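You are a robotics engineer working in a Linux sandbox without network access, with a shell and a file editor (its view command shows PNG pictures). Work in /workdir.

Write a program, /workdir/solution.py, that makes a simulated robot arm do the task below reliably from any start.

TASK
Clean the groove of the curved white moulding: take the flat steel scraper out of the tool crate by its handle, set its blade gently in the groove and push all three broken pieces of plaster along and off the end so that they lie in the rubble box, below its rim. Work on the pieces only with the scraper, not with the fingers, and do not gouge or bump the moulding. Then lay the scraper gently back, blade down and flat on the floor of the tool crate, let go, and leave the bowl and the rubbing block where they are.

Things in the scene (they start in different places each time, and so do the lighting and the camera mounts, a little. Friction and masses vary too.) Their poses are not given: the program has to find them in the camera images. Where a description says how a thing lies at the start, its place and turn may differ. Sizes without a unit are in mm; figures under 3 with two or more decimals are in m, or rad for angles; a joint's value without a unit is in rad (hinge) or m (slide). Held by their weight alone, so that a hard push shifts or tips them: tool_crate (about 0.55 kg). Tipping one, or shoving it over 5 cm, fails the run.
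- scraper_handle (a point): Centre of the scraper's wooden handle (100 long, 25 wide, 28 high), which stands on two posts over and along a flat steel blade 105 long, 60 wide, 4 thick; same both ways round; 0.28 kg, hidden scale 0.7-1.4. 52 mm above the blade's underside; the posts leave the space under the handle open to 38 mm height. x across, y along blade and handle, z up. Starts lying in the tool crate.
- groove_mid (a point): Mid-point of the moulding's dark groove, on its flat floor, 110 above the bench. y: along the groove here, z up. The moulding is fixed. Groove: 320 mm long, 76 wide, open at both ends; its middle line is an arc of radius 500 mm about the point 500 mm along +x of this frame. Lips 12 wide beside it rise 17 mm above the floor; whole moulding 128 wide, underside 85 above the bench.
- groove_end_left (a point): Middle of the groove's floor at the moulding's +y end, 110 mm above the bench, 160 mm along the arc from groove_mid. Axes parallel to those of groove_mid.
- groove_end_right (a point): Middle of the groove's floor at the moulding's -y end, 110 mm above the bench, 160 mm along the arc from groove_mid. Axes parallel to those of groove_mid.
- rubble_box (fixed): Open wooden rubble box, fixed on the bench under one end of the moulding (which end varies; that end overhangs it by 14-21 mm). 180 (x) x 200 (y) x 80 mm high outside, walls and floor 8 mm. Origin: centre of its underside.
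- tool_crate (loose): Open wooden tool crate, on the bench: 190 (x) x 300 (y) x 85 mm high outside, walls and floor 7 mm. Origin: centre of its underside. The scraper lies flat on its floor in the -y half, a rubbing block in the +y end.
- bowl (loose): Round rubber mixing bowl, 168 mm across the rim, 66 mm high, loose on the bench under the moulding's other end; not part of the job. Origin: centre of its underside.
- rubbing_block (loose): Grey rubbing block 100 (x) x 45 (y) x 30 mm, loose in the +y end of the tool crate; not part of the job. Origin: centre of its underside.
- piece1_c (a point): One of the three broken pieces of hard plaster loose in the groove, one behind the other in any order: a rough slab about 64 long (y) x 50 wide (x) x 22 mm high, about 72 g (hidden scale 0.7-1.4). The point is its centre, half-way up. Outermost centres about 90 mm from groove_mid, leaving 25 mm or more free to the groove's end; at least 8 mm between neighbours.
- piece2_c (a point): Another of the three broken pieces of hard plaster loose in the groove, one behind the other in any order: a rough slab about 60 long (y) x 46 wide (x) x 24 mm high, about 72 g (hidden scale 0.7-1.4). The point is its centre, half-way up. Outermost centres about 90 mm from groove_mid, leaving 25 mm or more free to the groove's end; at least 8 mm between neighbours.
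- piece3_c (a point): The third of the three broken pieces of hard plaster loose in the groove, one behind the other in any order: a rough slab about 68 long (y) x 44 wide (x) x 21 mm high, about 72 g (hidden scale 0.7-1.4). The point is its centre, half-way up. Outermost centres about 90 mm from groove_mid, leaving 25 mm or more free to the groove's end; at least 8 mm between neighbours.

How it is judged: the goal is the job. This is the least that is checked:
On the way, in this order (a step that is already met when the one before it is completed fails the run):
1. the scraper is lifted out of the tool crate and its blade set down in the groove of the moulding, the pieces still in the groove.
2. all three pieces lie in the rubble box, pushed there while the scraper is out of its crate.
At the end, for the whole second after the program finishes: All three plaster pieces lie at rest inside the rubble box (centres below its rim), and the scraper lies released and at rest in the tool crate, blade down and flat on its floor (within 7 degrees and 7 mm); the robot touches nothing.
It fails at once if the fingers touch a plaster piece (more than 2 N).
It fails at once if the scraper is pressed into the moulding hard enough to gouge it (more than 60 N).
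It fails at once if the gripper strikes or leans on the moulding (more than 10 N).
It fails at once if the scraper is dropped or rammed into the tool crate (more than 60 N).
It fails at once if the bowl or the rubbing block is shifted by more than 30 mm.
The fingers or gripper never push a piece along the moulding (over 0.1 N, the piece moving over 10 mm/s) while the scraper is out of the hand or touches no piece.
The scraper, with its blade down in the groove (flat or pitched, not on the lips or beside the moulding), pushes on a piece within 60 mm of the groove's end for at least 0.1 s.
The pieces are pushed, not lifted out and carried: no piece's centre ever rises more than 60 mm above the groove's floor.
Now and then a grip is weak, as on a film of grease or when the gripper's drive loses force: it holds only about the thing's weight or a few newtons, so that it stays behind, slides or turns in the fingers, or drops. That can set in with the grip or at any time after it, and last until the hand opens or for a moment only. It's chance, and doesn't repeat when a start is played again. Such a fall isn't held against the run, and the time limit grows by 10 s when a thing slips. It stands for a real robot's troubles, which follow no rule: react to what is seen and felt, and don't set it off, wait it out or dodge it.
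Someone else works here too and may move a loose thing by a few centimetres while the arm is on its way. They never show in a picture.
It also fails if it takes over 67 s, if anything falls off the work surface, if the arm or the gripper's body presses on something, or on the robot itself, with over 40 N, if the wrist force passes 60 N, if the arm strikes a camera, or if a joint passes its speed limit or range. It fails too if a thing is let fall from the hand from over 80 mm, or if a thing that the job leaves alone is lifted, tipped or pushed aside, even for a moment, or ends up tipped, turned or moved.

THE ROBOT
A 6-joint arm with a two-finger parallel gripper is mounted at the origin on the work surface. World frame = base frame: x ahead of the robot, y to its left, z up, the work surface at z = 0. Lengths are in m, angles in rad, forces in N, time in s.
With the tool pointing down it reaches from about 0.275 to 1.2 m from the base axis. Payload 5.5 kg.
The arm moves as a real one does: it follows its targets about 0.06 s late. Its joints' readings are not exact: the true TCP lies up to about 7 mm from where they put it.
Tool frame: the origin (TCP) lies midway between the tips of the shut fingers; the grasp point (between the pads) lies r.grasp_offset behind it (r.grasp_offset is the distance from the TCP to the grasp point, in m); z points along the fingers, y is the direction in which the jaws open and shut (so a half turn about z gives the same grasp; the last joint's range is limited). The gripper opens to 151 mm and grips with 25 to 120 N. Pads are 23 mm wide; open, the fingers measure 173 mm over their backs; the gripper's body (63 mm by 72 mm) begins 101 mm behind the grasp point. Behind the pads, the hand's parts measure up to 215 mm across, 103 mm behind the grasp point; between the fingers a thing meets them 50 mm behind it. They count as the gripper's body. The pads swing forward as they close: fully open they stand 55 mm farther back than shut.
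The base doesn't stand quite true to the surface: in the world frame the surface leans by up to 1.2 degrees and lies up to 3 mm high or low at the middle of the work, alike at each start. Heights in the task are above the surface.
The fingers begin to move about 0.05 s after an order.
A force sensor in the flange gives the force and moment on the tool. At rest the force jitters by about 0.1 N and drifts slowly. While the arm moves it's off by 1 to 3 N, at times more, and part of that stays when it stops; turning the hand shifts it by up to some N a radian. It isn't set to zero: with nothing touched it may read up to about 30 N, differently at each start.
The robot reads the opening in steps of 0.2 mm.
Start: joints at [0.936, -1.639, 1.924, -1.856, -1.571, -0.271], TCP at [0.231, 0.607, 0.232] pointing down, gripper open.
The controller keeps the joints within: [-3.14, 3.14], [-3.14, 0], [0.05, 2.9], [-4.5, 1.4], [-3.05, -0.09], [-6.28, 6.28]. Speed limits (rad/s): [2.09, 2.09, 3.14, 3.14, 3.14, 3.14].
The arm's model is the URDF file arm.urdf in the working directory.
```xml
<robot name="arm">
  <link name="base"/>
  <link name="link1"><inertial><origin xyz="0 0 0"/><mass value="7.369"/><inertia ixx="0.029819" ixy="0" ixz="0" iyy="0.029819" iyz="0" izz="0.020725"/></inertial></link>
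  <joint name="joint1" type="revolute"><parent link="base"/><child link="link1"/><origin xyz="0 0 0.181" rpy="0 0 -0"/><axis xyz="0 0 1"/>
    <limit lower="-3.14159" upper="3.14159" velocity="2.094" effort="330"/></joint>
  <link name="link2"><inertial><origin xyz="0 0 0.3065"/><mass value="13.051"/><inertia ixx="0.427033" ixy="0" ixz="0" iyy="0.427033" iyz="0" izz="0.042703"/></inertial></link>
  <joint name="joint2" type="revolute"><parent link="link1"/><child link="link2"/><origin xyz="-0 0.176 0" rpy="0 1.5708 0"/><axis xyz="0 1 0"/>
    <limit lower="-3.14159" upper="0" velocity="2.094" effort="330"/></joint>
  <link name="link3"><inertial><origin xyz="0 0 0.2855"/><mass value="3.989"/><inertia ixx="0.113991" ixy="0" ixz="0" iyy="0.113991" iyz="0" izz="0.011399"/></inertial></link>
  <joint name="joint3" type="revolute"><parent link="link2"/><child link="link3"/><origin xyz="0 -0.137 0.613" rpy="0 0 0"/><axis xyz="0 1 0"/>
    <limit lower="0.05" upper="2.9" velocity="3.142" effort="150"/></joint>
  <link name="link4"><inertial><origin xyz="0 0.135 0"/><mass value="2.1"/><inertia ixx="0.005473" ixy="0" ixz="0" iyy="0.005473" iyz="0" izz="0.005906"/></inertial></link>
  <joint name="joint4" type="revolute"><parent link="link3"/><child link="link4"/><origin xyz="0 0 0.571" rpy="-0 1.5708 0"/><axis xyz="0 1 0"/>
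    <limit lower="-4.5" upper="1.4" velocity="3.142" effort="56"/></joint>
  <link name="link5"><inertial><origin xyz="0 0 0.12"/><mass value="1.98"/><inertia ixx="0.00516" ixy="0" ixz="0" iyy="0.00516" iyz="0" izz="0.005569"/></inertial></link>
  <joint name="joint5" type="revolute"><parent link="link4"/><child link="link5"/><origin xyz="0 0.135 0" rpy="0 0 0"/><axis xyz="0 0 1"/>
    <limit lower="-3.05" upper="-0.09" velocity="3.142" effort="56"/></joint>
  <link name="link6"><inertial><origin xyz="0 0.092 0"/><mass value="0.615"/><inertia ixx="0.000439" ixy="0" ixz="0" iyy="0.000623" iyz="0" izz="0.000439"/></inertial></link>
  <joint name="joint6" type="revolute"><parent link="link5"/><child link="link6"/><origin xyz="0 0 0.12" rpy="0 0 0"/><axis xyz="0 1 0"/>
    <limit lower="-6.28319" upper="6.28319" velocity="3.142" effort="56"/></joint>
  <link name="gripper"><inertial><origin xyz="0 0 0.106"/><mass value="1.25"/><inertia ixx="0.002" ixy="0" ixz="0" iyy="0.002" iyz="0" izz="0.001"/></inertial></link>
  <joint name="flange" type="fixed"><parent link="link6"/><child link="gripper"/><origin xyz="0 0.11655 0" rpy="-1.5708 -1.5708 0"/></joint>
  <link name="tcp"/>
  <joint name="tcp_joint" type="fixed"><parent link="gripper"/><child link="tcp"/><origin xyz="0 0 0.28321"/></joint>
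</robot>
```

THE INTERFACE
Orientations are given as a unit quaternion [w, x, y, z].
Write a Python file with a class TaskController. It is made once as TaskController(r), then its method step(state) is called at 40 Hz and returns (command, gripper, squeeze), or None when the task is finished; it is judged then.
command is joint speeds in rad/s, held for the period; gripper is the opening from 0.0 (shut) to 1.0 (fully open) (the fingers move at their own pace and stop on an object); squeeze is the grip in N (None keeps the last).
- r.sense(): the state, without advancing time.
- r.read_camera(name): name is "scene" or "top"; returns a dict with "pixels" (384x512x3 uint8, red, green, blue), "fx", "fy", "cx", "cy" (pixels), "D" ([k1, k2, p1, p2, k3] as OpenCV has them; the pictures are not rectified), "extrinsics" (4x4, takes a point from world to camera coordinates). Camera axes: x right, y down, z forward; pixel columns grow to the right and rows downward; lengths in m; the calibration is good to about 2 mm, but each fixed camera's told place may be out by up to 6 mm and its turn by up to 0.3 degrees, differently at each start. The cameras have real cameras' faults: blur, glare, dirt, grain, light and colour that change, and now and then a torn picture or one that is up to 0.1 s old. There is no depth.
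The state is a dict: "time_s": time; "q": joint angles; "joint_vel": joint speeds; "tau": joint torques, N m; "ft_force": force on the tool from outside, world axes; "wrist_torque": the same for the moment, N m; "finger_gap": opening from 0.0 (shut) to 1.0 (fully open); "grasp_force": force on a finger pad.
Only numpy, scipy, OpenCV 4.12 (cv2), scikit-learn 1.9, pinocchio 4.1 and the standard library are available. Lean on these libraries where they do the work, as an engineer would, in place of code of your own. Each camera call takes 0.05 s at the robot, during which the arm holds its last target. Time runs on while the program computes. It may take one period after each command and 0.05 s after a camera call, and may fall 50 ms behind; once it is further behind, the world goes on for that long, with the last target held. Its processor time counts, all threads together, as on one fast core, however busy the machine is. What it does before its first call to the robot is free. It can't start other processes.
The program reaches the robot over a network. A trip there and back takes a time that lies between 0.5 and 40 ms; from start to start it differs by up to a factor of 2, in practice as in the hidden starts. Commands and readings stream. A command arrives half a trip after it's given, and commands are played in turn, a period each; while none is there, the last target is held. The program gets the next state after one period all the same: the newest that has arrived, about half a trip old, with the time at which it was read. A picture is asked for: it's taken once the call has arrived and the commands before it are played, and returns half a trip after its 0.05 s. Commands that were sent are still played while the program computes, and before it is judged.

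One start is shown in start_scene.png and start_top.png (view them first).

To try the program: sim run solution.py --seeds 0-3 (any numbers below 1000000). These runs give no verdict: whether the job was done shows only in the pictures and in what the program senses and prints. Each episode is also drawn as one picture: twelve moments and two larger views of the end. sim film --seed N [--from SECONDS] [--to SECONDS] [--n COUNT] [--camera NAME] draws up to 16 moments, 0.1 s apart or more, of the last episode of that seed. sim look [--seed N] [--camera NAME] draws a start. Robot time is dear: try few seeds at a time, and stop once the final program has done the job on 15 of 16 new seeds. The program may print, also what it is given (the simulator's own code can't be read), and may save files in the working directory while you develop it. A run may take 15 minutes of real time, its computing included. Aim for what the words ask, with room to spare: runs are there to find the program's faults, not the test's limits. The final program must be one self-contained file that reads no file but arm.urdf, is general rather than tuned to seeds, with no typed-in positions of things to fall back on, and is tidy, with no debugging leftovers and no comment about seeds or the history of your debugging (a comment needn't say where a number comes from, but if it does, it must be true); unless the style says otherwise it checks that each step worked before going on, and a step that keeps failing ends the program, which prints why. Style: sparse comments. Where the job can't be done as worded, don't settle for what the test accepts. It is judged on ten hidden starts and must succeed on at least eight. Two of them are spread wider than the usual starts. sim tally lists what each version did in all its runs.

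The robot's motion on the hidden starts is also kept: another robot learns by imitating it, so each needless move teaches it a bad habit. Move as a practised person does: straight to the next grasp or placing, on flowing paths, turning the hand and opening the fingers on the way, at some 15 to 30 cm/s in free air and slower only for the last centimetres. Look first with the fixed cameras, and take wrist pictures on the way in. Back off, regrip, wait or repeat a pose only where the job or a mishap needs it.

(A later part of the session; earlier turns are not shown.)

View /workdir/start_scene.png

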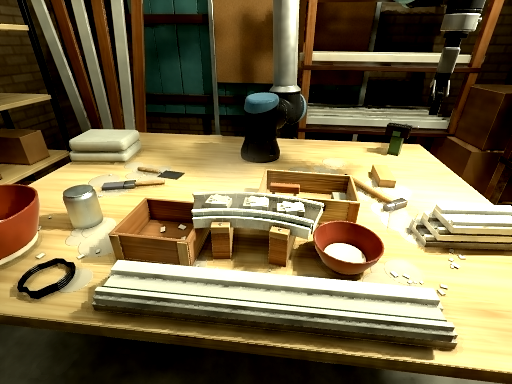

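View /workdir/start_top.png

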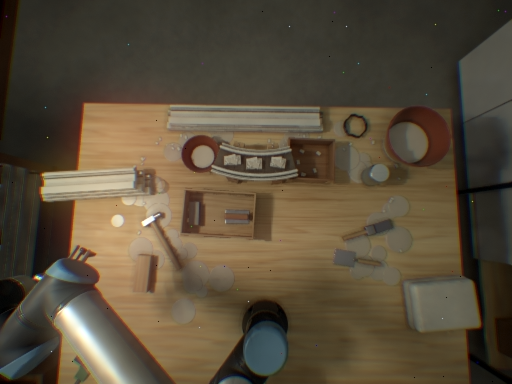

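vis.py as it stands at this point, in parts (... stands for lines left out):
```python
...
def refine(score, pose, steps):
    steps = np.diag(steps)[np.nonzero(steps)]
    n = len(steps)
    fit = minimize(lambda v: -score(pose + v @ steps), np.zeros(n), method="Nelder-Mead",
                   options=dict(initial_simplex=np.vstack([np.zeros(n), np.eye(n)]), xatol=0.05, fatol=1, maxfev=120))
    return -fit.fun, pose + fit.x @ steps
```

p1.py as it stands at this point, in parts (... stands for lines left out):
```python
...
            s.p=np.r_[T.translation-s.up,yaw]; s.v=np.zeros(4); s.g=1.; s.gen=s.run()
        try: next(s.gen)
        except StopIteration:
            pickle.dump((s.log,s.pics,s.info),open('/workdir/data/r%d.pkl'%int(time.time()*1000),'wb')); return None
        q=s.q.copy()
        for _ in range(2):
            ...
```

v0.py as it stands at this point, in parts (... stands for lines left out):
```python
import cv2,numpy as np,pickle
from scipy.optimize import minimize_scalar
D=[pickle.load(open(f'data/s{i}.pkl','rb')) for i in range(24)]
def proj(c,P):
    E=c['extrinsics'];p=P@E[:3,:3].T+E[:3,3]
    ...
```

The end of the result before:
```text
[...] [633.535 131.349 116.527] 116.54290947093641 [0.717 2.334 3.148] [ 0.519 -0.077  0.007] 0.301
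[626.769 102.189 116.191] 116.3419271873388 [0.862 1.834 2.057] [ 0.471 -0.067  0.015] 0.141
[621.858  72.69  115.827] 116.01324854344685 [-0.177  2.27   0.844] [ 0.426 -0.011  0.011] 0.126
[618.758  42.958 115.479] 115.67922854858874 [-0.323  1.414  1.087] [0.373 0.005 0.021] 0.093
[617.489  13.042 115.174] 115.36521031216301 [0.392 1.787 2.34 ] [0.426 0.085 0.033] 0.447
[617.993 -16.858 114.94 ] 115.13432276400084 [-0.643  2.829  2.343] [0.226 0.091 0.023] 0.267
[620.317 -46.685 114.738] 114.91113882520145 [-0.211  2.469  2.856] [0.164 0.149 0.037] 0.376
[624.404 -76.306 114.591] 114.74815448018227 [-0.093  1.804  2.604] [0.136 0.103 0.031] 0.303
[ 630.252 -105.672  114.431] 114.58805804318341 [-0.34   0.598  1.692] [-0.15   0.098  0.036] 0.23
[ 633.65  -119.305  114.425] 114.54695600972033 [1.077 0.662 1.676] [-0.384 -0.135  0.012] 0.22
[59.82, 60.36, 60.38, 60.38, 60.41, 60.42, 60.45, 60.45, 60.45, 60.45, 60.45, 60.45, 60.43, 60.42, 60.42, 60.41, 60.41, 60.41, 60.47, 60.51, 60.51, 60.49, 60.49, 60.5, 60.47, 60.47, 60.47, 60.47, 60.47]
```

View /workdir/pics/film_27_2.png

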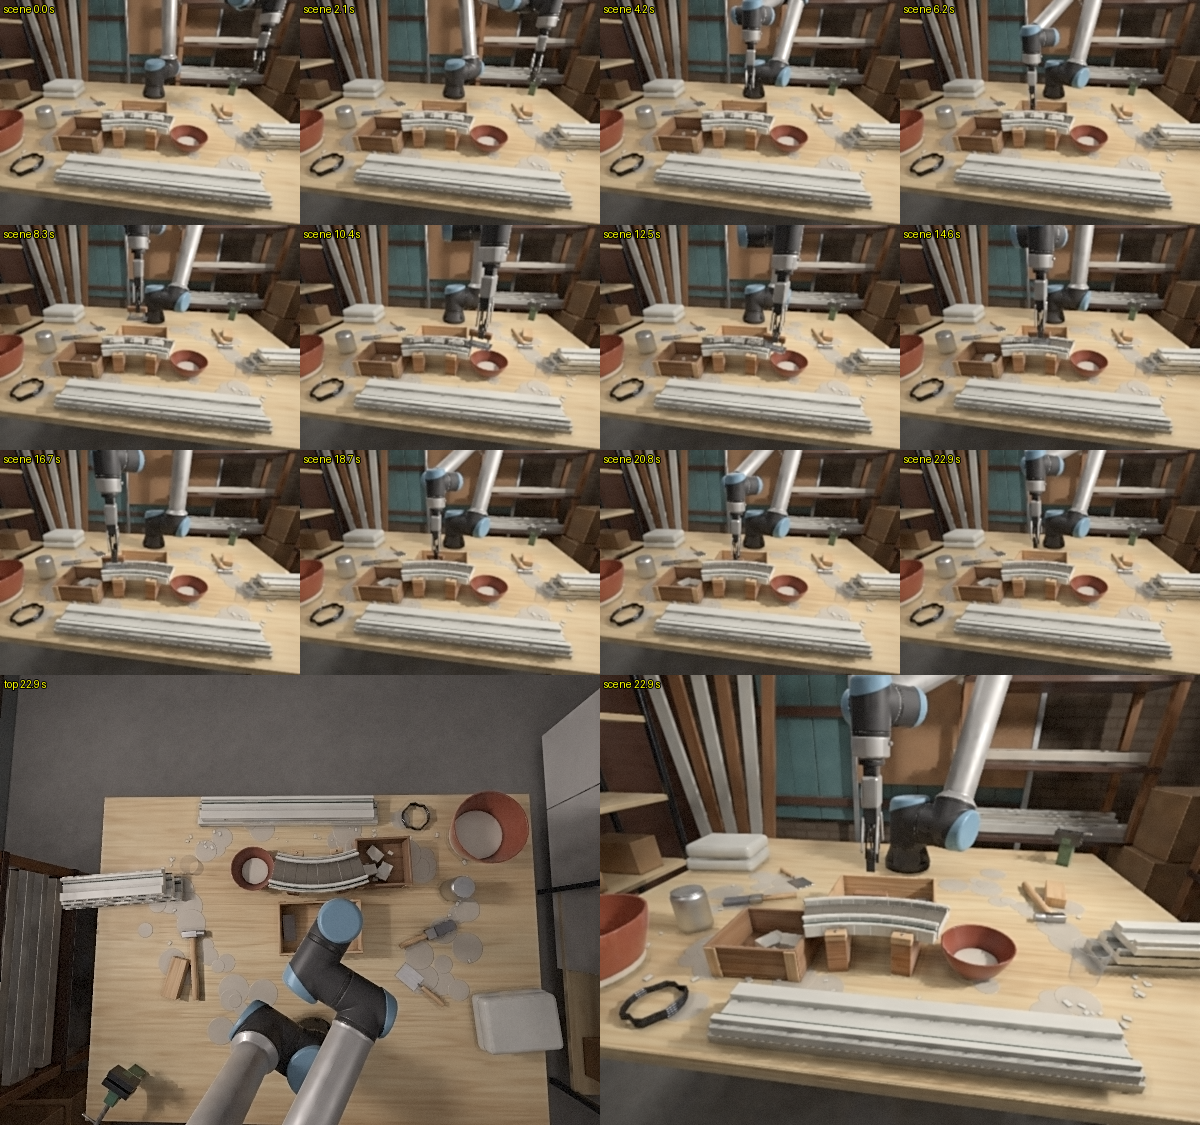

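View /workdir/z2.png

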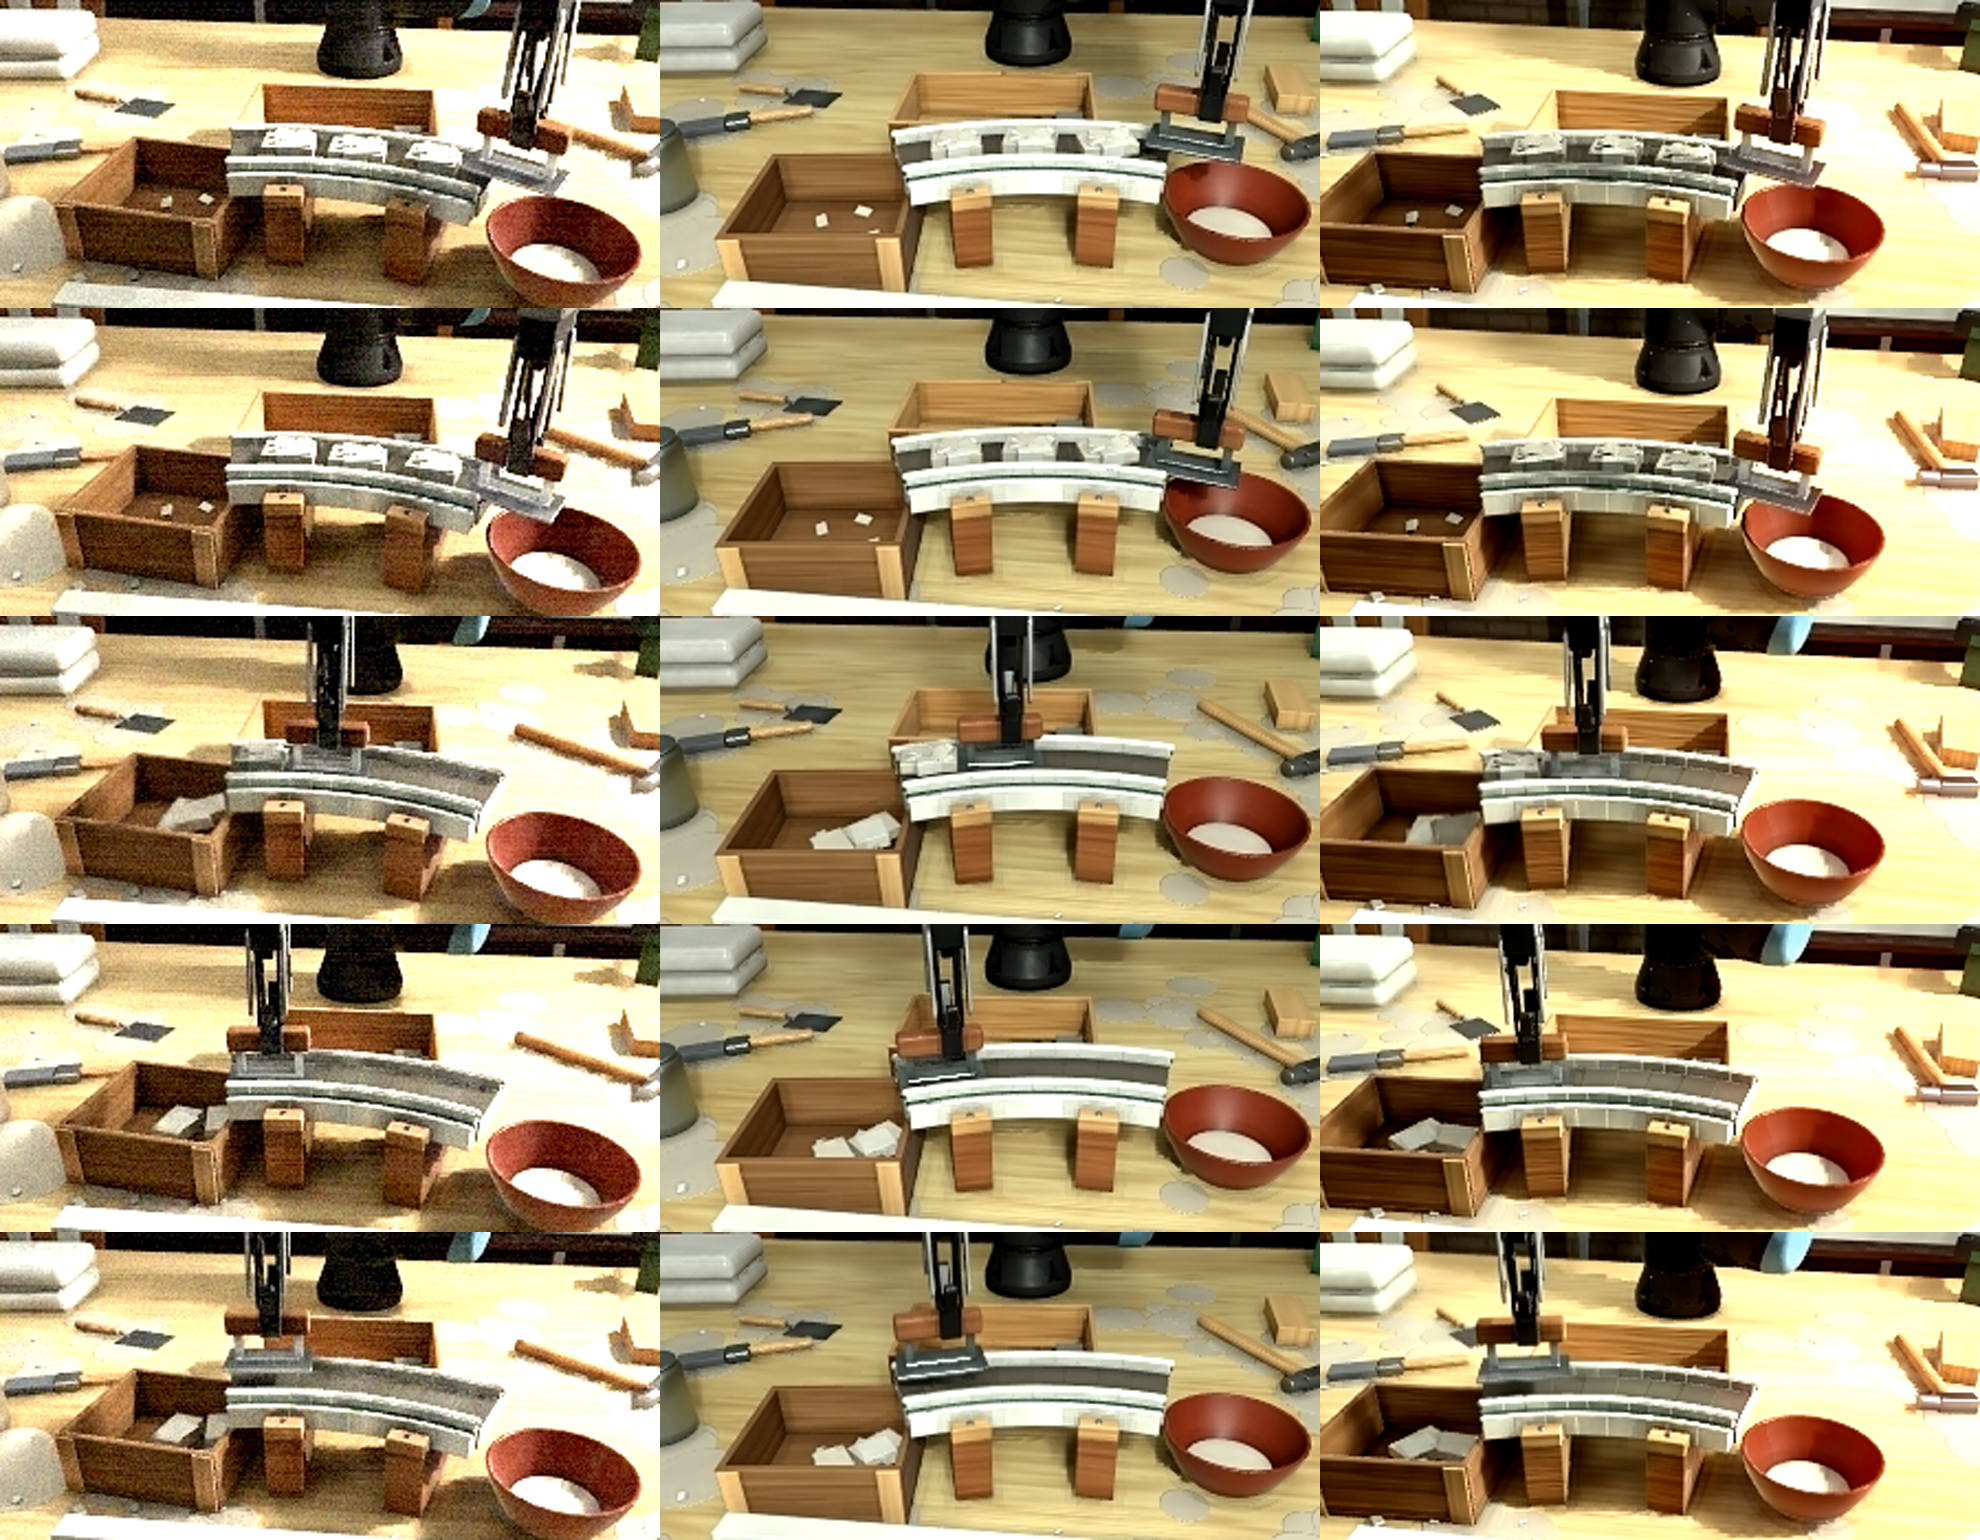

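```bash
cd /workdir; mkdir -p data/p1; mv data/r*.pkl data/p1; cat > solution.py <<'E'
"""Scrape three plaster pieces out of a curved moulding into the rubble box.

A pose is (x, y, z, yaw) in the bench frame. The hand's pose is that of the middle of the
blade's underside, were the scraper held by the middle of its handle.
"""
from collections import deque

import cv2
import numpy as np
import pinocchio as pin
from scipy.ndimage import minimum_filter1d
from scipy.optimize import minimize

DT = 0.025
UP = np.array([0, 0, 1.0, 0])
# The bench's fixed lean against the robot's base, measured by touch.
BENCH = pin.SE3(pin.rpy.rpyToMatrix(0.006, -0.018, 0), np.array([0, 0, -0.0065]))

ARC_R, ARC_HALF = 0.5, 0.16
GROOVE_Z, LIP_RISE, LIP_OFFSET, PIECE_HEIGHT = 0.110, 0.017, 0.044, 0.022
CRATE_SIZE, CRATE_WALL = np.array([0.190, 0.300, 0.085]), 0.007
BOX_SIZE = np.array([0.180, 0.200, 0.080])
BLADE_HALF, HANDLE_Z, HANDLE_WIDTH = 0.0525, 0.052, 0.025

FULL_GAP, SQUEEZE, SENSOR_TO_BLADE = 0.151, 60.0, 0.317
FREE_SPEED, PUSH_SPEED, TOUCH_SPEED, ACCEL = 0.28, 0.12, 0.013, 0.7
CARRY_Z = GROOVE_Z + 0.06

CELL = 0.003
FRINGE = {"top": (1.006, 1, 0.994), "scene": (1, 1, 1)}  # the lens's magnification per colour


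class Mishap(Exception):
    """A step did not work, but may be tried again."""


class GiveUp(Exception):
    """The job cannot go on."""


# Geometry

def rot_z(angle):
    return pin.rpy.rpyToMatrix(0, 0, float(angle))


def place(pose, points):
    return np.asarray(points) @ rot_z(pose[3]).T + pose[:3]


def within(pose, point):
    return (point[:3] - pose[:3]) @ rot_z(pose[3])


def at_height(pose, z):
    return np.array([pose[0], pose[1], z, pose[3]])


def lattice(xs, ys, z=0.0):
    return np.stack(np.broadcast_arrays(np.reshape(xs, (-1, 1)), np.reshape(ys, (1, -1)), z), -1)


def cuboid(half, z):
    return np.array([[i, j, k] for i in (-1, 1) for j in (-1, 1) for k in (-1, 1)]) * half + [0, 0, z]


def arc(s, across=0.0, z=0.0):
    """Point in the moulding's frame, s along the groove and `across` towards the arc's centre."""
    s, across, z = np.broadcast_arrays(s, across, z)
    radius = ARC_R - across
    return np.stack([ARC_R - radius * np.cos(s / ARC_R), radius * np.sin(s / ARC_R), z], -1)


def along_groove(moulding, s, across=0.0):
    return np.r_[place(moulding, arc(s, across)), moulding[3] - s / ARC_R]


def groove_coords(moulding, point):
    x, y, _ = within(moulding, point)
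    return ARC_R * np.arctan2(y, ARC_R - x), ARC_R - np.hypot(y, ARC_R - x)


BLADE = cuboid([0.030, BLADE_HALF, 0.002], 0.002)
HANDLE = cuboid([HANDLE_WIDTH / 2, 0.050, 0.014], HANDLE_Z)
FINGERS = cuboid([0.025, 0.018, 0.060], 0.095)


def pitched(solid, pitch):
    return (solid - [0, 0, HANDLE_Z]) @ pin.rpy.rpyToMatrix(float(pitch), 0, 0).T + [0, 0, HANDLE_Z]


# Vision

class Picture:
    """Median of some shots from one camera, evened out for exposure and colour fringes."""

    def __init__(self, shots, fringe):
        shot = shots[0]
        self.focal = np.array([shot["fx"], shot["fy"]])
        self.centre = np.array([shot["cx"], shot["cy"]])
        view = shot["extrinsics"] @ BENCH.homogeneous
        self.R, self.t = view[:3, :3], view[:3, 3]
        frames = [s["pixels"] * np.float32(100 / max(s["pixels"].mean(), 1)) for s in shots]
        rgb = np.median(frames, 0) if len(frames) > 1 else frames[0]
        h, w = rgb.shape[:2]
        self.channels = []
        for channel, scale in zip(cv2.split(rgb), fringe):
            zoom = cv2.getRotationMatrix2D(((w - 1) / 2, (h - 1) / 2), 0, 1 / scale)
            channel = cv2.warpAffine(channel, zoom, (w, h), borderMode=cv2.BORDER_REPLICATE)
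            self.channels.append(cv2.log(cv2.GaussianBlur(channel, (0, 0), 0.5) + 8))
        self.red, self.green, self.blue = self.channels
        self.warmth = self.red - self.blue

    def project(self, points):
        p = points @ self.R.T + self.t
        return (self.focal * p[..., :2] / p[..., 2:] + self.centre).astype(np.float32)

    def sample(self, image, grid):
        return cv2.remap(image, self.project(grid), None, cv2.INTER_CUBIC, borderMode=cv2.BORDER_REPLICATE)

    def outline(self, solid):
        return cv2.convexHull(self.project(solid))[:, 0]


def window(centre, half, z):
    return lattice(*(c + np.arange(-h, h, CELL) for c, h in zip(centre, half)), z)


def mean_at(plan, points, yaw):
    """For each cell of a plan view, its mean over `points` turned by yaw about that cell."""
    cells = np.rint((points.reshape(-1, 3) @ rot_z(yaw).T)[:, :2] / CELL).astype(int)
    reach = np.abs(cells).max(0)
    kernel = np.zeros(2 * reach + 1, np.float32)
    np.add.at(kernel, tuple((cells + reach).T), 1 / len(cells))
    return cv2.filter2D(plan, -1, kernel, borderType=cv2.BORDER_REPLICATE)


def search(score_map, grid, yaws):
    fits = []
    for yaw in yaws:
        _, score, _, (j, i) = cv2.minMaxLoc(score_map(yaw))
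        fits.append((score, np.r_[grid[i, j], yaw]))
    return best_of(fits)


def best_of(fits):
    return max(fits, key=lambda fit: fit[0])


def refine(score, pose, yaw_step):
    steps = np.diag([0.003, 0.003, 0, yaw_step])[[0, 1, 3]]
    options = dict(initial_simplex=np.eye(4, 3), xatol=0.08, fatol=np.inf, maxfev=100)
    fit = minimize(lambda v: -score(pose + v @ steps), np.zeros(3), method="Nelder-Mead", options=options)
    return -fit.fun, pose + fit.x @ steps


WORKSPACE = (0.58, 0.0), (0.36, 0.45)


def find_moulding(pic):
    """Pose of the groove's middle, from its two white lips."""
    grid = window(*WORKSPACE, GROOVE_Z + LIP_RISE)
    plan = pic.sample(pic.blue, grid)
    s = np.linspace(-0.155, 0.155, 48)[:, None]

    def score_map(yaw):
        return np.min([mean_at(plan, arc(half, side * LIP_OFFSET), yaw) - mean_at(plan, arc(half, side * 0.03), yaw)
                       for side in (-1, 1) for half in np.split(s, 2)], 0)

    contrast, pose = search(score_map, grid, np.arange(-0.48, 0.49, 0.06))
    if contrast < 0.25:
        return None
    blue = np.exp(pic.blue)
    ends = np.array([[-1], [1]])
    probes = [arc(s, [-LIP_OFFSET, LIP_OFFSET]), arc(s, [-0.054, -0.034, 0.034, 0.054])]
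    probes += [arc(ends * (ARC_HALF + d), [-0.046, -0.042, 0.042, 0.046]) for d in (-0.004, 0.005)]

    def score(p):
        lips, beside, before_end, past_end = (pic.sample(blue, place(p, probe)).mean() for probe in probes)
        return lips - beside + 0.4 * (before_end - past_end)

    _, pose = best_of(refine(score, along_groove(pose, d), 0.015) for d in np.arange(-0.03, 0.031, 0.01))
    return at_height(pose, GROOVE_Z)


def find_rim(pic, size, centre, half, yaws, combine=np.prod):
    """Score and pose of the open wooden box whose four walls show best."""
    grid = window(centre, half, size[2])
    plan = pic.sample(pic.green, grid)
    gx, gy = cv2.Sobel(plan, -1, 0, 1, scale=2), cv2.Sobel(plan, -1, 1, 0, scale=2)
    run, faces = np.linspace(-0.5, 0.5, 60), np.array([0, CRATE_WALL])
    walls = [(1, lattice(k * (size[0] / 2 - faces), run * size[1])) for k in (-1, 1)]
    walls += [(-1, lattice(run * size[0], k * (size[1] / 2 - faces))) for k in (-1, 1)]

    def score_map(yaw):
        c, s = np.float32([np.cos(yaw), np.sin(yaw)])
        edge = np.abs(c * gx + s * gy) - np.abs(c * gy - s * gx)
        return combine([mean_at(np.clip(facing * edge, 0, 1), wall, yaw) for facing, wall in walls], 0)

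    score, pose = search(score_map, grid, yaws)
    return score, at_height(pose, 0)


def find_box(pic, moulding):
    """Pose of the rubble box, at whichever end of the moulding it stands."""
    sites = (place(moulding, [0.04, end * 0.24, 0]) for end in (-1, 1))
    return best_of(find_rim(pic, BOX_SIZE, site, (0.14, 0.14), [moulding[3]]) for site in sites)[1]


def fit_scraper(pic, pose):
    """Refine a pose by drawing blade and handle; the score is the share of colour it explains."""
    size, fine = 40, 4
    corner = np.rint(pic.project(pose[:3]) - size / 2)

    def draw(solid):
        outline = (pic.outline(solid) - corner + 0.5) * fine - 0.5
        canvas = np.zeros((size * fine, size * fine), np.uint8)
        return cv2.fillConvexPoly(canvas, np.rint(outline * 16).astype(np.int32), 255, shift=4)

    def soften(mask):
        small = cv2.resize(mask, (size, size), interpolation=cv2.INTER_AREA)
        return cv2.GaussianBlur(small / np.float32(255), (0, 0), 0.9)

    near = soften(draw(place(pose, BLADE * [1.6, 1.35, 1]))) > 0.5
    seen = cv2.getRectSubPix(pic.warmth, (size, size), (corner + (size - 1) / 2).tolist())[near]
    seen -= seen.mean()

    def score(p):
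        blade, handle = draw(place(p, BLADE)), draw(place(p, HANDLE))
        parts = np.stack([soften(blade & ~handle)[near], soften(handle)[near]], 1)
        parts -= parts.mean(0)
        match = parts.T @ seen
        return match @ np.linalg.solve(parts.T @ parts + 1e-6 * np.eye(2), match) / (seen @ seen + 1e-9)

    return refine(score, pose, 0.06)


def find_scraper(pic, guess, reach, turn):
    """Pose of the scraper lying blade down near a guess: a wooden bar between two steel strips."""
    grid = window(guess, (reach + 0.06, reach + 0.06), guess[2])
    plan = pic.sample(pic.warmth, grid)
    length = np.linspace(-0.048, 0.048, 33)

    def score_map(yaw):
        steel, wood = ([mean_at(plan, lattice([x - 0.002, x + 0.002], length), yaw) for x in xs]
                       for xs in ((-0.022, 0.022), (-0.039, 0, 0.039)))
        return np.min(wood, 0) - np.max(steel, 0)

    contrast, pose = search(score_map, grid, guess[3] + np.arange(-turn, turn + 0.01, 0.15))
    explained, pose = fit_scraper(pic, pose)
    return pose if contrast > 0.05 and explained > 0.55 else None


def find_plaster(pic, moulding):
    """Places along the groove that plaster covers."""
    s = np.arange(-ARC_HALF, ARC_HALF, 0.002)
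    strip = pic.sample(pic.blue, place(moulding, arc(s[:, None], np.linspace(-0.028, 0.026, 19), PIECE_HEIGHT)))
    lips = pic.sample(pic.blue, place(moulding, arc(s[:, None] * 0.95, [-LIP_OFFSET, LIP_OFFSET], LIP_RISE)))
    white = cv2.blur(np.exp(lips), (1, 15)).mean(1)
    dark = minimum_filter1d(cv2.blur(np.exp(strip), (1, 5)).min(1), 41)
    bright = np.exp(strip) > (0.55 * white + 0.45 * dark)[:, None]
    return s[cv2.morphologyEx(np.uint8(bright), cv2.MORPH_OPEN, np.ones((7, 5)), borderValue=0).any(1)]


def plaster_area(pic, box):
    """Area of pale things inside the rubble box."""
    grid = place(box, window((0, 0), BOX_SIZE[:2] / 2 - 0.018, 0.05))
    blue, warmth = pic.sample(pic.blue, grid), pic.sample(pic.warmth, grid)
    pale = blue - warmth
    return np.count_nonzero(pale > np.percentile(pale, 40) + 0.6) * CELL ** 2


def find_slip(pic, hand):
    """(slide, sag, pitch) of the scraper in the fingers if it has clearly shifted, else None."""
    slopes = np.array([[cv2.Sobel(c, -1, 1, 0), cv2.Sobel(c, -1, 0, 1)] for c in pic.channels])
    gx, gy = slopes[:, 0], slopes[:, 1]
    # Edge direction as a doubled angle, so that light-to-dark and dark-to-light count alike.
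    edges = np.dstack([(gx * gx - gy * gy).sum(0), 2 * (gx * gy).sum(0)])
    edges /= (slopes ** 2).sum((0, 1))[..., None] + 2
    cv2.fillConvexPoly(edges, np.int32(pic.outline(place(hand, FINGERS))), (0, 0))
    shifts = lattice(np.arange(-0.048, 0.049, 0.003), np.arange(-0.012, 0.04, 0.002)).reshape(-1, 3)[:, :2]
    moved = np.c_[np.zeros(len(shifts)), shifts * [1, -1]]
    fits = []
    for pitch in np.arange(-0.64, 0.65, 0.08):
        score = 0
        for solid in (pitched(BLADE, pitch), pitched(HANDLE, pitch)):
            corners = pic.outline(place(hand, solid))
            sides = np.roll(corners, -1, 0) - corners
            ends = np.r_[0, np.cumsum(np.hypot(*sides.T))]
            part, side = np.modf(np.interp(np.arange(0.5, 40) / 40 * ends[-1], ends, np.arange(len(ends))))
            side = side.astype(int)
            points = corners[side] + part[:, None] * sides[side]
            normal = 2 * np.arctan2(sides[side, 0], -sides[side, 1])
            offsets = pic.project(place(hand, solid.mean(0) + moved)) - pic.project(place(hand, solid.mean(0)))
            found = cv2.remap(edges, offsets[:, None] + np.float32(points), None, cv2.INTER_LINEAR)
            score = score + np.maximum(found[..., 0] * np.cos(normal) + found[..., 1] * np.sin(normal), 0).mean(1)
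        fits.append(np.c_[score, shifts, np.full(len(shifts), pitch)])
    fits = np.vstack(fits)
    seated = (np.abs(fits[:, 1:]) < [0.016, 0.009, 0.09]).all(1)
    best = fits[fits[:, 0].argmax()]
    return best[1:] if best[0] > 1.2 * fits[seated, 0].max() else None


# Motion

def rounded(points, radii):
    """Closely spaced poses through `points`, with each corner cut by a parabola."""
    pieces, start = [], points[0]
    t = np.linspace(0, 1, 40)[:, None]
    for corner, after, radius in zip(points[1:], points[2:], radii):
        share = 1 if after is points[-1] else 0.6
        enter = corner + (start - corner) * min(1, radius / max(span(start - corner), 1e-9))
        leave = corner + (after - corner) * min(share, radius / max(span(after - corner), 1e-9))
        pieces += [np.linspace(start, enter, 100), (1 - t) ** 2 * enter + 2 * t * (1 - t) * corner + t ** 2 * leave]
        start = leave
    return np.vstack(pieces + [np.linspace(start, points[-1], 100)])


def span(step):
    return np.linalg.norm(step * [1, 1, 1, 0.15], axis=-1)


class Path:
    """Plays poses at a given top speed (one, or one for each pose) and bounded acceleration."""

    def __init__(self, poses, top_speed=FREE_SPEED, speed=0.0):
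        keep = np.r_[True, span(np.diff(poses, axis=0)) > 1e-7]
        self.poses = poses[keep]
        self.limit = np.broadcast_to(top_speed, len(poses))[keep]
        steps = np.diff(self.poses, axis=0)
        ds = span(steps)
        bend = span(np.diff(steps / ds[:, None], axis=0)) / ((ds[1:] + ds[:-1]) / 2)
        self.limit[1:-1] = np.minimum(self.limit[1:-1], np.sqrt(1.3 * ACCEL / (bend + 1e-9)))
        self.limit[-1] = 0
        for i in reversed(range(len(ds))):
            self.limit[i] = min(self.limit[i], np.sqrt(self.limit[i + 1] ** 2 + 2 * ACCEL * ds[i]))
        self.marks = np.r_[0, np.cumsum(ds)]
        self.travelled, self.speed, self.pace = 0.0, speed, 1.0

    @property
    def done(self):
        return self.travelled >= self.marks[-1]

    def advance(self):
        limit = np.interp(self.travelled + self.speed * DT / 2, self.marks, self.limit)
        self.speed = 0.0 if self.done else min(self.speed + ACCEL * DT, max(limit * self.pace, 0.005))
        self.travelled += self.speed * DT
        return np.array([np.interp(self.travelled, self.marks, column) for column in self.poses.T])


class Arm:
    """Follows a Path with the hand square to the bench, and keeps the latest readings."""

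    def __init__(self, grasp_offset):
        self.model = pin.buildModelFromUrdf("arm.urdf")
        self.data = self.model.createData()
        self.tcp = self.model.getFrameId("tcp")
        self.tip = np.array([0, 0, HANDLE_Z - grasp_offset])
        self.wrenches = deque(maxlen=16)
        self.q = None

    def update(self, state):
        if self.q is None:
            self.q = np.array(state["q"])
            jaws = self.frame(self.q).rotation[:, 1]
            k = np.sign(jaws[0])
            self.grip_turn = np.array([[0, k, 0], [k, 0, 0], [0, 0, -1]])
            self.pose = np.r_[self.frame(self.q).translation - self.tip, np.arctan2(k * jaws[1], k * jaws[0])]
            self.opening = FULL_GAP
            self.stop()
        self.position = self.frame(np.array(state["q"])).translation - self.tip
        self.gap = state["finger_gap"] * FULL_GAP
        self.grip = state["grasp_force"]
        self.wrench = np.r_[state["ft_force"], state["wrist_torque"]]
        self.wrenches.append(self.wrench)

    def frame(self, q):
        pin.framesForwardKinematics(self.model, self.data, q)
        return BENCH.actInv(self.data.oMf[self.tcp])

    def baseline(self):
        """The sensor's reading a moment ago, against which a new contact shows."""
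        return np.median(list(self.wrenches)[:12], 0)

    def follow(self, poses, top_speed=FREE_SPEED):
        self.path = Path(poses, top_speed, self.path.speed)
        self.give = np.zeros(4)

    def stop(self):
        self.path = Path(self.pose[None])
        self.give = np.zeros(4)

    def command(self):
        self.pose = self.path.advance() + self.give
        q = self.q.copy()
        for _ in range(2):
            now = self.frame(q)
            shift = self.pose[:3] + self.tip - now.translation
            turn = pin.log3(rot_z(self.pose[3]) @ self.grip_turn @ now.rotation.T)
            jacobian = pin.computeFrameJacobian(self.model, self.data, q, self.tcp, pin.LOCAL_WORLD_ALIGNED)
            q += np.linalg.solve(jacobian, np.r_[BENCH.rotation @ shift, BENCH.rotation @ turn])
        speeds = (q - self.q) / DT
        speeds /= max(1, np.max(np.abs(speeds) / (0.7 * self.model.velocityLimit)))
        self.q += speeds * DT
        return speeds, self.opening / FULL_GAP, SQUEEZE


# The job

class TaskController:
    def __init__(self, r):
        cv2.setNumThreads(1)
        self.r = r
        self.arm = Arm(r.grasp_offset)
        self.camera_error = np.zeros(4)
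        self.holding = False
        self.sag = 0.0
        self.script = self.job()

    def step(self, state):
        self.arm.update(state)
        try:
            next(self.script)
        except StopIteration:
            return None
        except GiveUp as reason:
            print(f"Giving up: {reason}.")
            return None
        return self.arm.command()

    def job(self):
        self.survey()
        for _ in range(5):
            try:
                if self.holding:
                    yield from self.lay_back()
                if self.scraper is None:
                    yield from self.relocate()
                if self.finished():
                    break
                yield from self.fetch()
                if self.plaster.size:
                    yield from self.set_blade()
                    yield from self.push()
                yield from self.lay_back()
                yield from self.relocate()
                if self.finished():
                    break
            except Mishap as mishap:
                print(f"Mishap: {mishap}.")
                yield from self.brake()
        else:
            raise GiveUp("five tries have failed")
        print("Done: the groove is clear and the scraper is back in its crate.")

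    def finished(self):
        return not self.plaster.size and self.in_crate(self.scraper)

    def in_crate(self, pose):
        return (np.abs(within(self.crate, pose)[:2]) < CRATE_SIZE[:2] / 2 - 0.025).all()

    def look(self, camera="top", shots=1):
        return Picture([self.r.read_camera(camera) for _ in range(shots)], FRINGE[camera])

    def survey(self):
        for _ in range(3):
            pic = self.look(shots=3)
            self.moulding = find_moulding(pic)
            _, self.crate = find_rim(pic, CRATE_SIZE, *WORKSPACE, np.arange(-0.32, 0.33, 0.04))
            self.scraper = find_scraper(pic, self.crate + UP * CRATE_WALL, 0.1, 0.9)
            if self.moulding is None or self.scraper is None:
                continue
            self.box = find_box(pic, self.moulding)
            self.towards_box = np.sign(within(self.moulding, self.box)[1])
            self.plaster = find_plaster(pic, self.moulding)
            if self.plaster.size:
                return
        raise GiveUp("the moulding, the plaster or the scraper cannot be seen")

    def wait(self, seconds):
        for _ in range(round(seconds / DT)):
            yield

    def brake(self):
        path = self.arm.path
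        while path.speed > 0.06:
            path.speed -= 3 * ACCEL * DT
            yield
        self.arm.stop()

    def check_grip(self):
        if self.holding and self.arm.gap < HANDLE_WIDTH - 0.008:
            self.holding = False
            raise Mishap("the scraper slipped out of the fingers")

    def travel(self, until=lambda: False):
        arm = self.arm
        free = arm.baseline()
        while not (arm.path.done or until()):
            yield
            self.check_grip()
            if np.linalg.norm((arm.wrench - free)[:3]) > 22:
                self.recoil()
                raise Mishap("the hand met something on its way")

    def recoil(self):
        """Stop where the hand is, not at the target that runs ahead of it."""
        self.arm.pose = np.r_[self.arm.position, self.arm.pose[3]]
        self.arm.stop()

    def feel_down(self, threshold):
        """Go on along the path; True if it is cut short by a contact from below."""
        arm = self.arm
        while not arm.path.done:
            self.unloaded = arm.baseline()
            if arm.wrench[2] - self.unloaded[2] > threshold + 30 * arm.path.speed:
                self.recoil()
                return True
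            yield
            self.check_grip()
        return False

    def hop(self, height, *landing):
        """Poses up to `height`, across, and down through the landing poses."""
        here = self.arm.pose
        if span(at_height(landing[0] - here, 0)) < 0.025:
            height = max(here[2], landing[0][2])
        points = [here, at_height(here, max(height, here[2])), at_height(landing[0], height), *landing]
        radii = [np.clip(0.55 * (height - low[2]), 0.005, 0.065) for low in (here, landing[0])]
        return rounded(points, radii + [0.004] * len(landing))

    def land(self, poses, floor):
        """Follow poses, slowing to a creep as their last descent nears the floor."""
        last_descent = np.arange(len(poses)) >= len(poses) - 1 - poses[::-1, 2].argmax()
        creep = TOUCH_SPEED + 2.2 * np.maximum(poses[:, 2] - floor - 0.003, 0)
        self.arm.follow(poses, np.where(last_descent, np.minimum(creep, FREE_SPEED), FREE_SPEED))

    def reach_for_scraper(self):
        arm, target = self.arm, self.scraper + self.camera_error
        if self.in_crate(target):
            room = CRATE_SIZE[0] / 2 - CRATE_WALL - abs(within(self.crate, self.scraper)[0])
            arm.opening = np.clip(2 * (room - 0.028), 0.045, 0.075)
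            height = 0.11
        else:
            arm.opening, height = 0.055, CARRY_Z
        self.land(self.hop(height, target), target[2] - 0.025)

    def fetch(self):
        arm = self.arm
        self.reach_for_scraper()
        if span(at_height(arm.pose - self.scraper, 0)) > 0.2:
            # A last look before the wrist hides the scraper, in case it has been moved.
            yield from self.travel(lambda: np.hypot(*(arm.pose - self.scraper)[:2]) < 0.16)
            seen = find_scraper(self.look(), self.scraper, 0.05, 0.45)
            if seen is not None and span(seen - self.scraper) > 0.003:
                self.scraper = seen
                self.reach_for_scraper()
        aim, self.scraper = self.scraper, None
        yield from self.travel(lambda: span(arm.pose - aim) < 0.06)
        if (yield from self.feel_down(5)):
            raise Mishap("the fingers landed on something")
        yield from self.wait(0.1)
        yield from self.grasp()
        if self.in_crate(aim) and self.plaster.size:
            seen = find_plaster(self.look(), self.moulding)
            self.plaster = seen if seen.size else self.plaster

    def grasp(self):
        """Close on the handle. Which finger meets it first, and when, tells the camera's error."""
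        arm = self.arm
        arm.opening = 0.0
        across, along, _ = rot_z(arm.pose[3]).T
        gaps, moments = [], []
        for _ in range(round(1.0 / DT)):
            yield
            gaps.append(arm.gap)
            moments.append(arm.wrench[3:] @ along)
            if arm.grip > 0.8 * SQUEEZE:
                break
        if arm.grip < 0.5 * SQUEEZE or abs(arm.gap - HANDLE_WIDTH) > 0.006:
            raise Mishap("no firm grip on the handle")
        self.holding, self.sag = True, 0.0
        gaps, moments = np.array(gaps[3:]), np.array(moments[3:]) - np.median(moments[3:7])
        pushing = (np.abs(moments) > 0.08) & (gaps > HANDLE_WIDTH + 0.001)
        if pushing.any():
            first = pushing.argmax()
            miss = -np.sign(moments[first]) * (gaps[first] + 0.001 - HANDLE_WIDTH) / 2
            if abs(miss) < 0.014:
                self.camera_error[:3] += miss * across

    def blade_pose(self, tip):
        """Hand pose with the blade's leading edge `tip` along the groove, counted towards the box."""
        return along_groove(self.moulding, self.towards_box * (tip - BLADE_HALF), 0.0014) + self.camera_error

    def slipped(self):
        """Whether the scene camera shows the scraper shifted in the fingers, twice running."""
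        for _ in range(2):
            slip = find_slip(self.look("scene"), self.arm.pose)
            if slip is None:
                return False
        _, sag, pitch = slip
        self.sag = max(sag, 0) + 0.005 - pitched(BLADE, pitch)[:, 2].min()
        return True

    def set_blade(self):
        arm = self.arm
        behind = (self.towards_box * self.plaster).min() - 0.012
        self.tip = max(behind, 0.015 - ARC_HALF)
        for attempt in range(3):
            floor = self.blade_pose(self.tip)
            landing = self.blade_pose(behind) + UP * 0.007, floor + UP * 0.005, floor - UP * 0.008
            self.land(self.hop(CARRY_Z, *landing), GROOVE_Z)
            if attempt == 0:
                yield from self.travel(lambda: span(arm.pose - landing[0]) < 0.04)
                if self.slipped():
                    raise Mishap("the scraper has shifted in the fingers")
                yield from self.wait(0.1)
            if not (yield from self.feel_down(2.2)):
                raise Mishap("the blade did not meet the groove's floor")
            height = arm.pose[2] - GROOVE_Z
            if height < 0.010:
                return
            if abs(height - LIP_RISE) > 0.004:
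                break
            yield from self.step_off_lip()
        self.sag = height
        raise Mishap("the blade stopped above the groove's floor")

    def step_off_lip(self):
        arm = self.arm
        yield from self.wait(0.4)
        force, moment = (arm.baseline() - self.unloaded).reshape(2, 3) @ rot_z(arm.pose[3])
        lip_side = -np.sign(moment[1] + SENSOR_TO_BLADE * force[0])
        self.camera_error[:3] -= 0.007 * lip_side * rot_z(arm.pose[3])[:, 0]
        arm.follow(np.linspace(arm.pose, arm.pose + UP * 0.008, 20))
        yield from self.travel()

    def push(self):
        """Slide the blade to the groove's end, resting lightly on the floor and yielding to the lips."""
        arm = self.arm
        poses = np.array([self.blade_pose(tip) for tip in np.linspace(self.tip, ARC_HALF + 0.008, 200)])
        poses[:, 2] = arm.pose[2]
        arm.follow(poses, PUSH_SPEED)
        while not arm.path.done:
            yield
            self.check_grip()
            axes = rot_z(arm.pose[3])
            force, moment = (arm.wrench - self.unloaded).reshape(2, 3) @ axes
            # The moments are far less noisy than the horizontal forces.
            drag, side = np.array([-self.towards_box, -1]) * moment[:2] / SENSOR_TO_BLADE
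            if drag > 18 or np.linalg.norm(force) > 30:
                self.recoil()
                back = np.r_[place(arm.pose, [0, -0.012 * self.towards_box, 0.002]), arm.pose[3]]
                arm.follow(np.linspace(arm.pose, back, 20))
                yield from self.wait(0.4)
                raise Mishap("the blade jammed in the groove")
            arm.path.pace = np.interp(drag, [5, 12], [1, 0.15])
            arm.give[:3] += axes[:, 0] * np.clip(0.003 * (side - np.clip(side, -1.2, 1.2)), -0.02, 0.02) * DT
            arm.give[2] = np.clip(arm.give[2] + 0.0004 * (force[2] - 4) * DT, -0.004, 0.008)

    def resting_place(self):
        """The middle of the crate's floor between the rubbing block and the far wall."""
        return np.r_[place(self.crate, [0, -0.035, CRATE_WALL]), self.crate[3]] + self.camera_error

    def lay_back(self):
        arm = self.arm
        rest = self.resting_place()
        if not self.sag and not self.in_crate(arm.pose):
            self.slipped()
        self.land(self.hop(CARRY_Z, rest - UP * 0.008), rest[2] + self.sag)
        yield from self.travel(lambda: self.in_crate(arm.pose) and arm.pose[2] < 0.11)
        touched = yield from self.feel_down(1.6)
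        if touched and arm.pose[2] > rest[2] + 0.05:
            raise Mishap("the scraper stopped above the crate's floor")
        self.holding = False

    def relocate(self):
        """Let go, draw the hand out of the top camera's way and see how things lie."""
        arm = self.arm
        site = arm.pose
        arm.opening = max(0.05, arm.gap)
        for _ in range(round(0.6 / DT)):
            if arm.gap < 0.036:
                yield
        aside = np.array([self.crate[0], site[1] + 0.16, 0.11, site[3]])
        arm.follow(rounded([site, at_height(site, 0.11), aside], [0.07]))
        yield from self.travel()
        yield from self.wait(0.05)
        pic = self.look(shots=3)
        self.plaster = find_plaster(pic, self.moulding)
        self.scraper = find_scraper(pic, self.crate + UP * CRATE_WALL, 0.1, 0.9)
        if self.scraper is None:
            raise GiveUp("the scraper is not to be seen lying blade down")
E
cat > wrap.txt <<'E'

# ---- development wrapper
import pickle as _pk, time as _tm
_Base=TaskController
class _R:
    def __init__(s,r,o): s.r=r; s.o=o; s.grasp_offset=r.grasp_offset
    def read_camera(s,n):
        c=s.r.read_camera(n); s.o.pics.append((s.o.tag(),s.o.st['time_s'],s.o.arm.pose.copy(),n,c,s.o.arm.position.copy())); return c
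class TaskController(_Base):
    def __init__(s,r):
        s.log=[];s.pics=[];s.last='';s.ev=[];super().__init__(_R(r,s))
    def tag(s): return s.last
    def inject(s,out): return out
    def step(s,st):
        s.st=st
        try: out=super().step(st)
        except Exception:
            import traceback; print(traceback.format_exc()); out=None
        g=s.script;n=[]
        while g is not None and hasattr(g,'gi_code'): n.append(g.gi_code.co_name); g=g.gi_yieldfrom
        t='.'.join(n[1:]); top=t.split('.')[0]
        if top!=s.last.split('.')[0]: s.ev.append('%s@%.1f z%.1f'%(top,st['time_s'],s.arm.pose[2]*1e3))
        s.last=t
        if out is None:
            f='/workdir/data/r%d.pkl'%int(_tm.time()*1000)
            _pk.dump((s.log,s.pics,{k:v for k,v in vars(s).items() if isinstance(v,(np.ndarray,float))}),open(f,'wb'))
            print(f,' '.join(s.ev),'camerr',(s.camera_error*1e3).round(1)); return None
        s.log.append(dict(st,p=s.arm.pose.copy(),x=s.arm.position,g=out[1],tag=top,sub=t,give=s.arm.give.copy(),sc=s.scraper))
        return s.inject(out)
E
cat > t2.py <<'E'
from solution import *
import solution as S,pickle,time,glob
cv2.setNumThreads(1)
np.set_printoptions(precision=3,suppress=True,linewidth=200)
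for i in range(24):
    d=pickle.load(open(f'data/s{i}.pkl','rb'));p=Picture(d['top'],FRINGE['top']);t=time.time()
    m=find_moulding(p);cs,c=find_rim(p,CRATE_SIZE,*WORKSPACE,np.arange(-.32,.33,.04));s=find_scraper(p,c+UP*.007,.1,.9);t1=time.time()
    s2=find_scraper(Picture(d['top'][:1],FRINGE['top']),s,.05,.45);t2=time.time()
    b=[find_rim(p,BOX_SIZE,place(m,[.04,e*.24,0]),(.14,.14),[m[3]]) for e in(-1,1)];B=best_of(b)[1]
    pl=find_plaster(p,m)
    print(i,m,within(c,s)[:2],np.array([cs,b[0][0],b[1][0]]),within(m,B)[:2],np.array([pl.min(),pl.max(),len(pl)*.002,plaster_area(p,B)*1e3,t1-t,t2-t1]))
for f in sorted(glob.glob('data/p1/*')):
    log,pics,info=pickle.load(open(f,'rb'));t=time.time()
    print([find_slip(Picture([q[4]],(1,1,1)),np.r_[BENCH.actInv(q[2][:3]),q[2][3]]) for q in pics[6:14]],(time.time()-t)/8)
    print([find_slip(Picture([q[4]],(1,1,1)),np.r_[BENCH.actInv(q[2][:3]+[0,0,.018]),q[2][3]]) for q in pics[6:14]])
    p=Picture([pics[-1][3]],FRINGE['top']);m=find_moulding(p);print(find_plaster(p,m),plaster_area(p,find_box(p,m)))
E
python3 t2.py
```

```text
0 [ 0.629  0.048  0.11  -0.113] [ 0.005 -0.05 ] [0.576 0.129 0.016] [ 0.044 -0.242] [-0.116  0.12   0.19   3.636  0.662  0.026]
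1 [0.622 0.067 0.11  0.107] [ 0.001 -0.066] [0.347 0.152 0.025] [ 0.047 -0.24 ] [-0.12   0.122  0.192 11.772  0.641  0.027]
2 [ 0.618 -0.015  0.11   0.043] [-0.003 -0.054] [0.461 0.176 0.021] [ 0.044 -0.248] [-0.124  0.118  0.188  6.552  0.642  0.026]
3 [ 0.618  0.044  0.11  -0.002] [ 0.    -0.041] [0.279 0.037 0.161] [0.053 0.241] [-0.12   0.118  0.186  8.361  0.623  0.027]
4 [ 0.634 -0.048  0.11  -0.051] [-0.006 -0.062] [0.452 0.018 0.169] [0.05  0.236] [-0.118  0.12   0.188  3.888  0.6    0.026]
5 [ 0.634 -0.004  0.11  -0.058] [ 0.006 -0.071] [0.462 0.016 0.12 ] [0.032 0.232] [-0.12   0.12   0.192  2.061  0.611  0.026]
6 [ 0.63  -0.116  0.11  -0.021] [ 0.004 -0.045] [0.52  0.023 0.125] [0.047 0.238] [-0.12   0.116  0.19   3.771  0.617  0.027]
7 [0.628 0.008 0.11  0.072] [-0.006 -0.027] [0.489 0.038 0.238] [0.049 0.228] [-0.122  0.12   0.19  11.097  0.599  0.026]
8 [ 0.652 -0.051  0.11   0.06 ] [-0.   -0.04] [0.367 0.012 0.184] [0.047 0.241] [-0.118  0.12   0.19   1.575  0.603  0.025]
9 [ 0.634  0.007  0.11  -0.06 ] [ 0.002 -0.053] [0.518 0.14  0.026] [ 0.053 -0.244] [-0.12   0.12   0.19   3.24   0.615  0.026]
10 [ 0.623  0.036  0.11  -0.082] [-0.004 -0.057] [0.383 0.131 0.019] [ 0.044 -0.239] [-0.12   0.118  0.186  3.015  0.628  0.027]
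11 [ 0.6   -0.109  0.11  -0.114] [-0.003 -0.057] [0.342 0.008 0.122] [0.041 0.241] [-0.116  0.12   0.18   0.18   0.624  0.027]
12 [ 0.61  -0.028  0.11  -0.081] [ 0.003 -0.036] [0.361 0.145 0.022] [ 0.049 -0.232] [-0.12   0.126  0.19   3.663  0.655  0.028]
13 [ 0.653  0.056  0.11  -0.058] [-0.002 -0.044] [0.446 0.163 0.016] [ 0.05  -0.232] [-0.12   0.126  0.19   3.573  0.638  0.027]
14 [ 0.649 -0.015  0.11   0.087] [ 0.011 -0.032] [0.476 0.017 0.178] [0.044 0.241] [-0.124  0.122  0.192  2.493  0.639  0.026]
15 [ 0.61  -0.059  0.11  -0.036] [-0.008 -0.032] [0.676 0.113 0.025] [ 0.041 -0.227] [-0.114  0.122  0.192  4.95   0.613  0.026]
16 [ 0.63   0.023  0.11  -0.109] [-0.002 -0.035] [0.522 0.014 0.18 ] [0.036 0.229] [-0.126  0.12   0.194  2.691  0.608  0.026]
17 [ 0.609 -0.094  0.11  -0.123] [-0.014 -0.025] [0.262 0.024 0.084] [0.041 0.238] [-0.122  0.118  0.192  2.844  0.612  0.026]
18 [ 0.626 -0.009  0.11  -0.1  ] [-0.005 -0.028] [0.349 0.008 0.197] [0.045 0.232] [-0.116  0.122  0.192  3.852  0.623  0.027]
19 [ 0.626  0.044  0.11  -0.098] [-0.001 -0.063] [0.408 0.019 0.132] [0.038 0.241] [-0.12   0.118  0.184  2.988  0.623  0.027]
20 [ 0.62  -0.073  0.11  -0.04 ] [ 0.013 -0.028] [0.615 0.045 0.154] [0.047 0.238] [-0.124  0.12   0.194  2.493  0.623  0.026]
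21 [ 0.631  0.046  0.11  -0.027] [ 0.005 -0.05 ] [0.517 0.23  0.035] [ 0.047 -0.245] [-0.122  0.118  0.188  2.889  0.632  0.026]
22 [ 0.605  0.029  0.11  -0.061] [-0.012 -0.051] [0.413 0.175 0.021] [ 0.05  -0.235] [-0.118  0.12   0.186  6.363  0.623  0.026]
23 [ 0.645 -0.015  0.11  -0.096] [ 0.007 -0.023] [0.311 0.082 0.037] [ 0.05  -0.238] [-0.122  0.118  0.188  5.436  0.605  0.026]
[None, None, None, array([ 0.021,  0.036, -0.08 ]), None, None, None, None] 0.02694275975227356
[array([-0.006,  0.014, -0.   ]), array([-0.006,  0.014, -0.   ]), array([-0.003,  0.014, -0.   ]), array([ 0.   ,  0.014, -0.   ]), array([ 0.   ,  0.016, -0.   ]), array([-0.003,  0.016, -0.   ]), array([-0.003,  0.018, -0.   ]), array([-0.003,  0.016, -0.   ])]
[] 0.009603
[None, None, None, array([-0.009,  0.024, -0.   ]), array([-0.009,  0.024, -0.   ]), array([-0.009,  0.024,  0.08 ]), array([-0.009,  0.012, -0.   ]), None] 0.02563115954399109
[array([-0.012,  0.026, -0.   ]), array([-0.009,  0.026, -0.   ]), array([-0.009,  0.024, -0.   ]), array([ 0.021,  0.038, -0.   ]), array([ 0.048,  0.018, -0.   ]), array([ 0.045,  0.038, -0.   ]), array([-0.009,  0.03 , -0.   ]), array([-0.012,  0.028, -0.   ])]
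[] 0.009594
[None, None, None, None, None, None, None, None] 0.02492612600326538
[array([-0.006,  0.018, -0.   ]), array([-0.003,  0.018, -0.   ]), array([-0.003,  0.016, -0.   ]), array([ 0.   ,  0.016, -0.   ]), None, None, array([ 0.   ,  0.022, -0.   ]), array([-0.003,  0.02 , -0.   ])]
[] 0.010665000000000001
```

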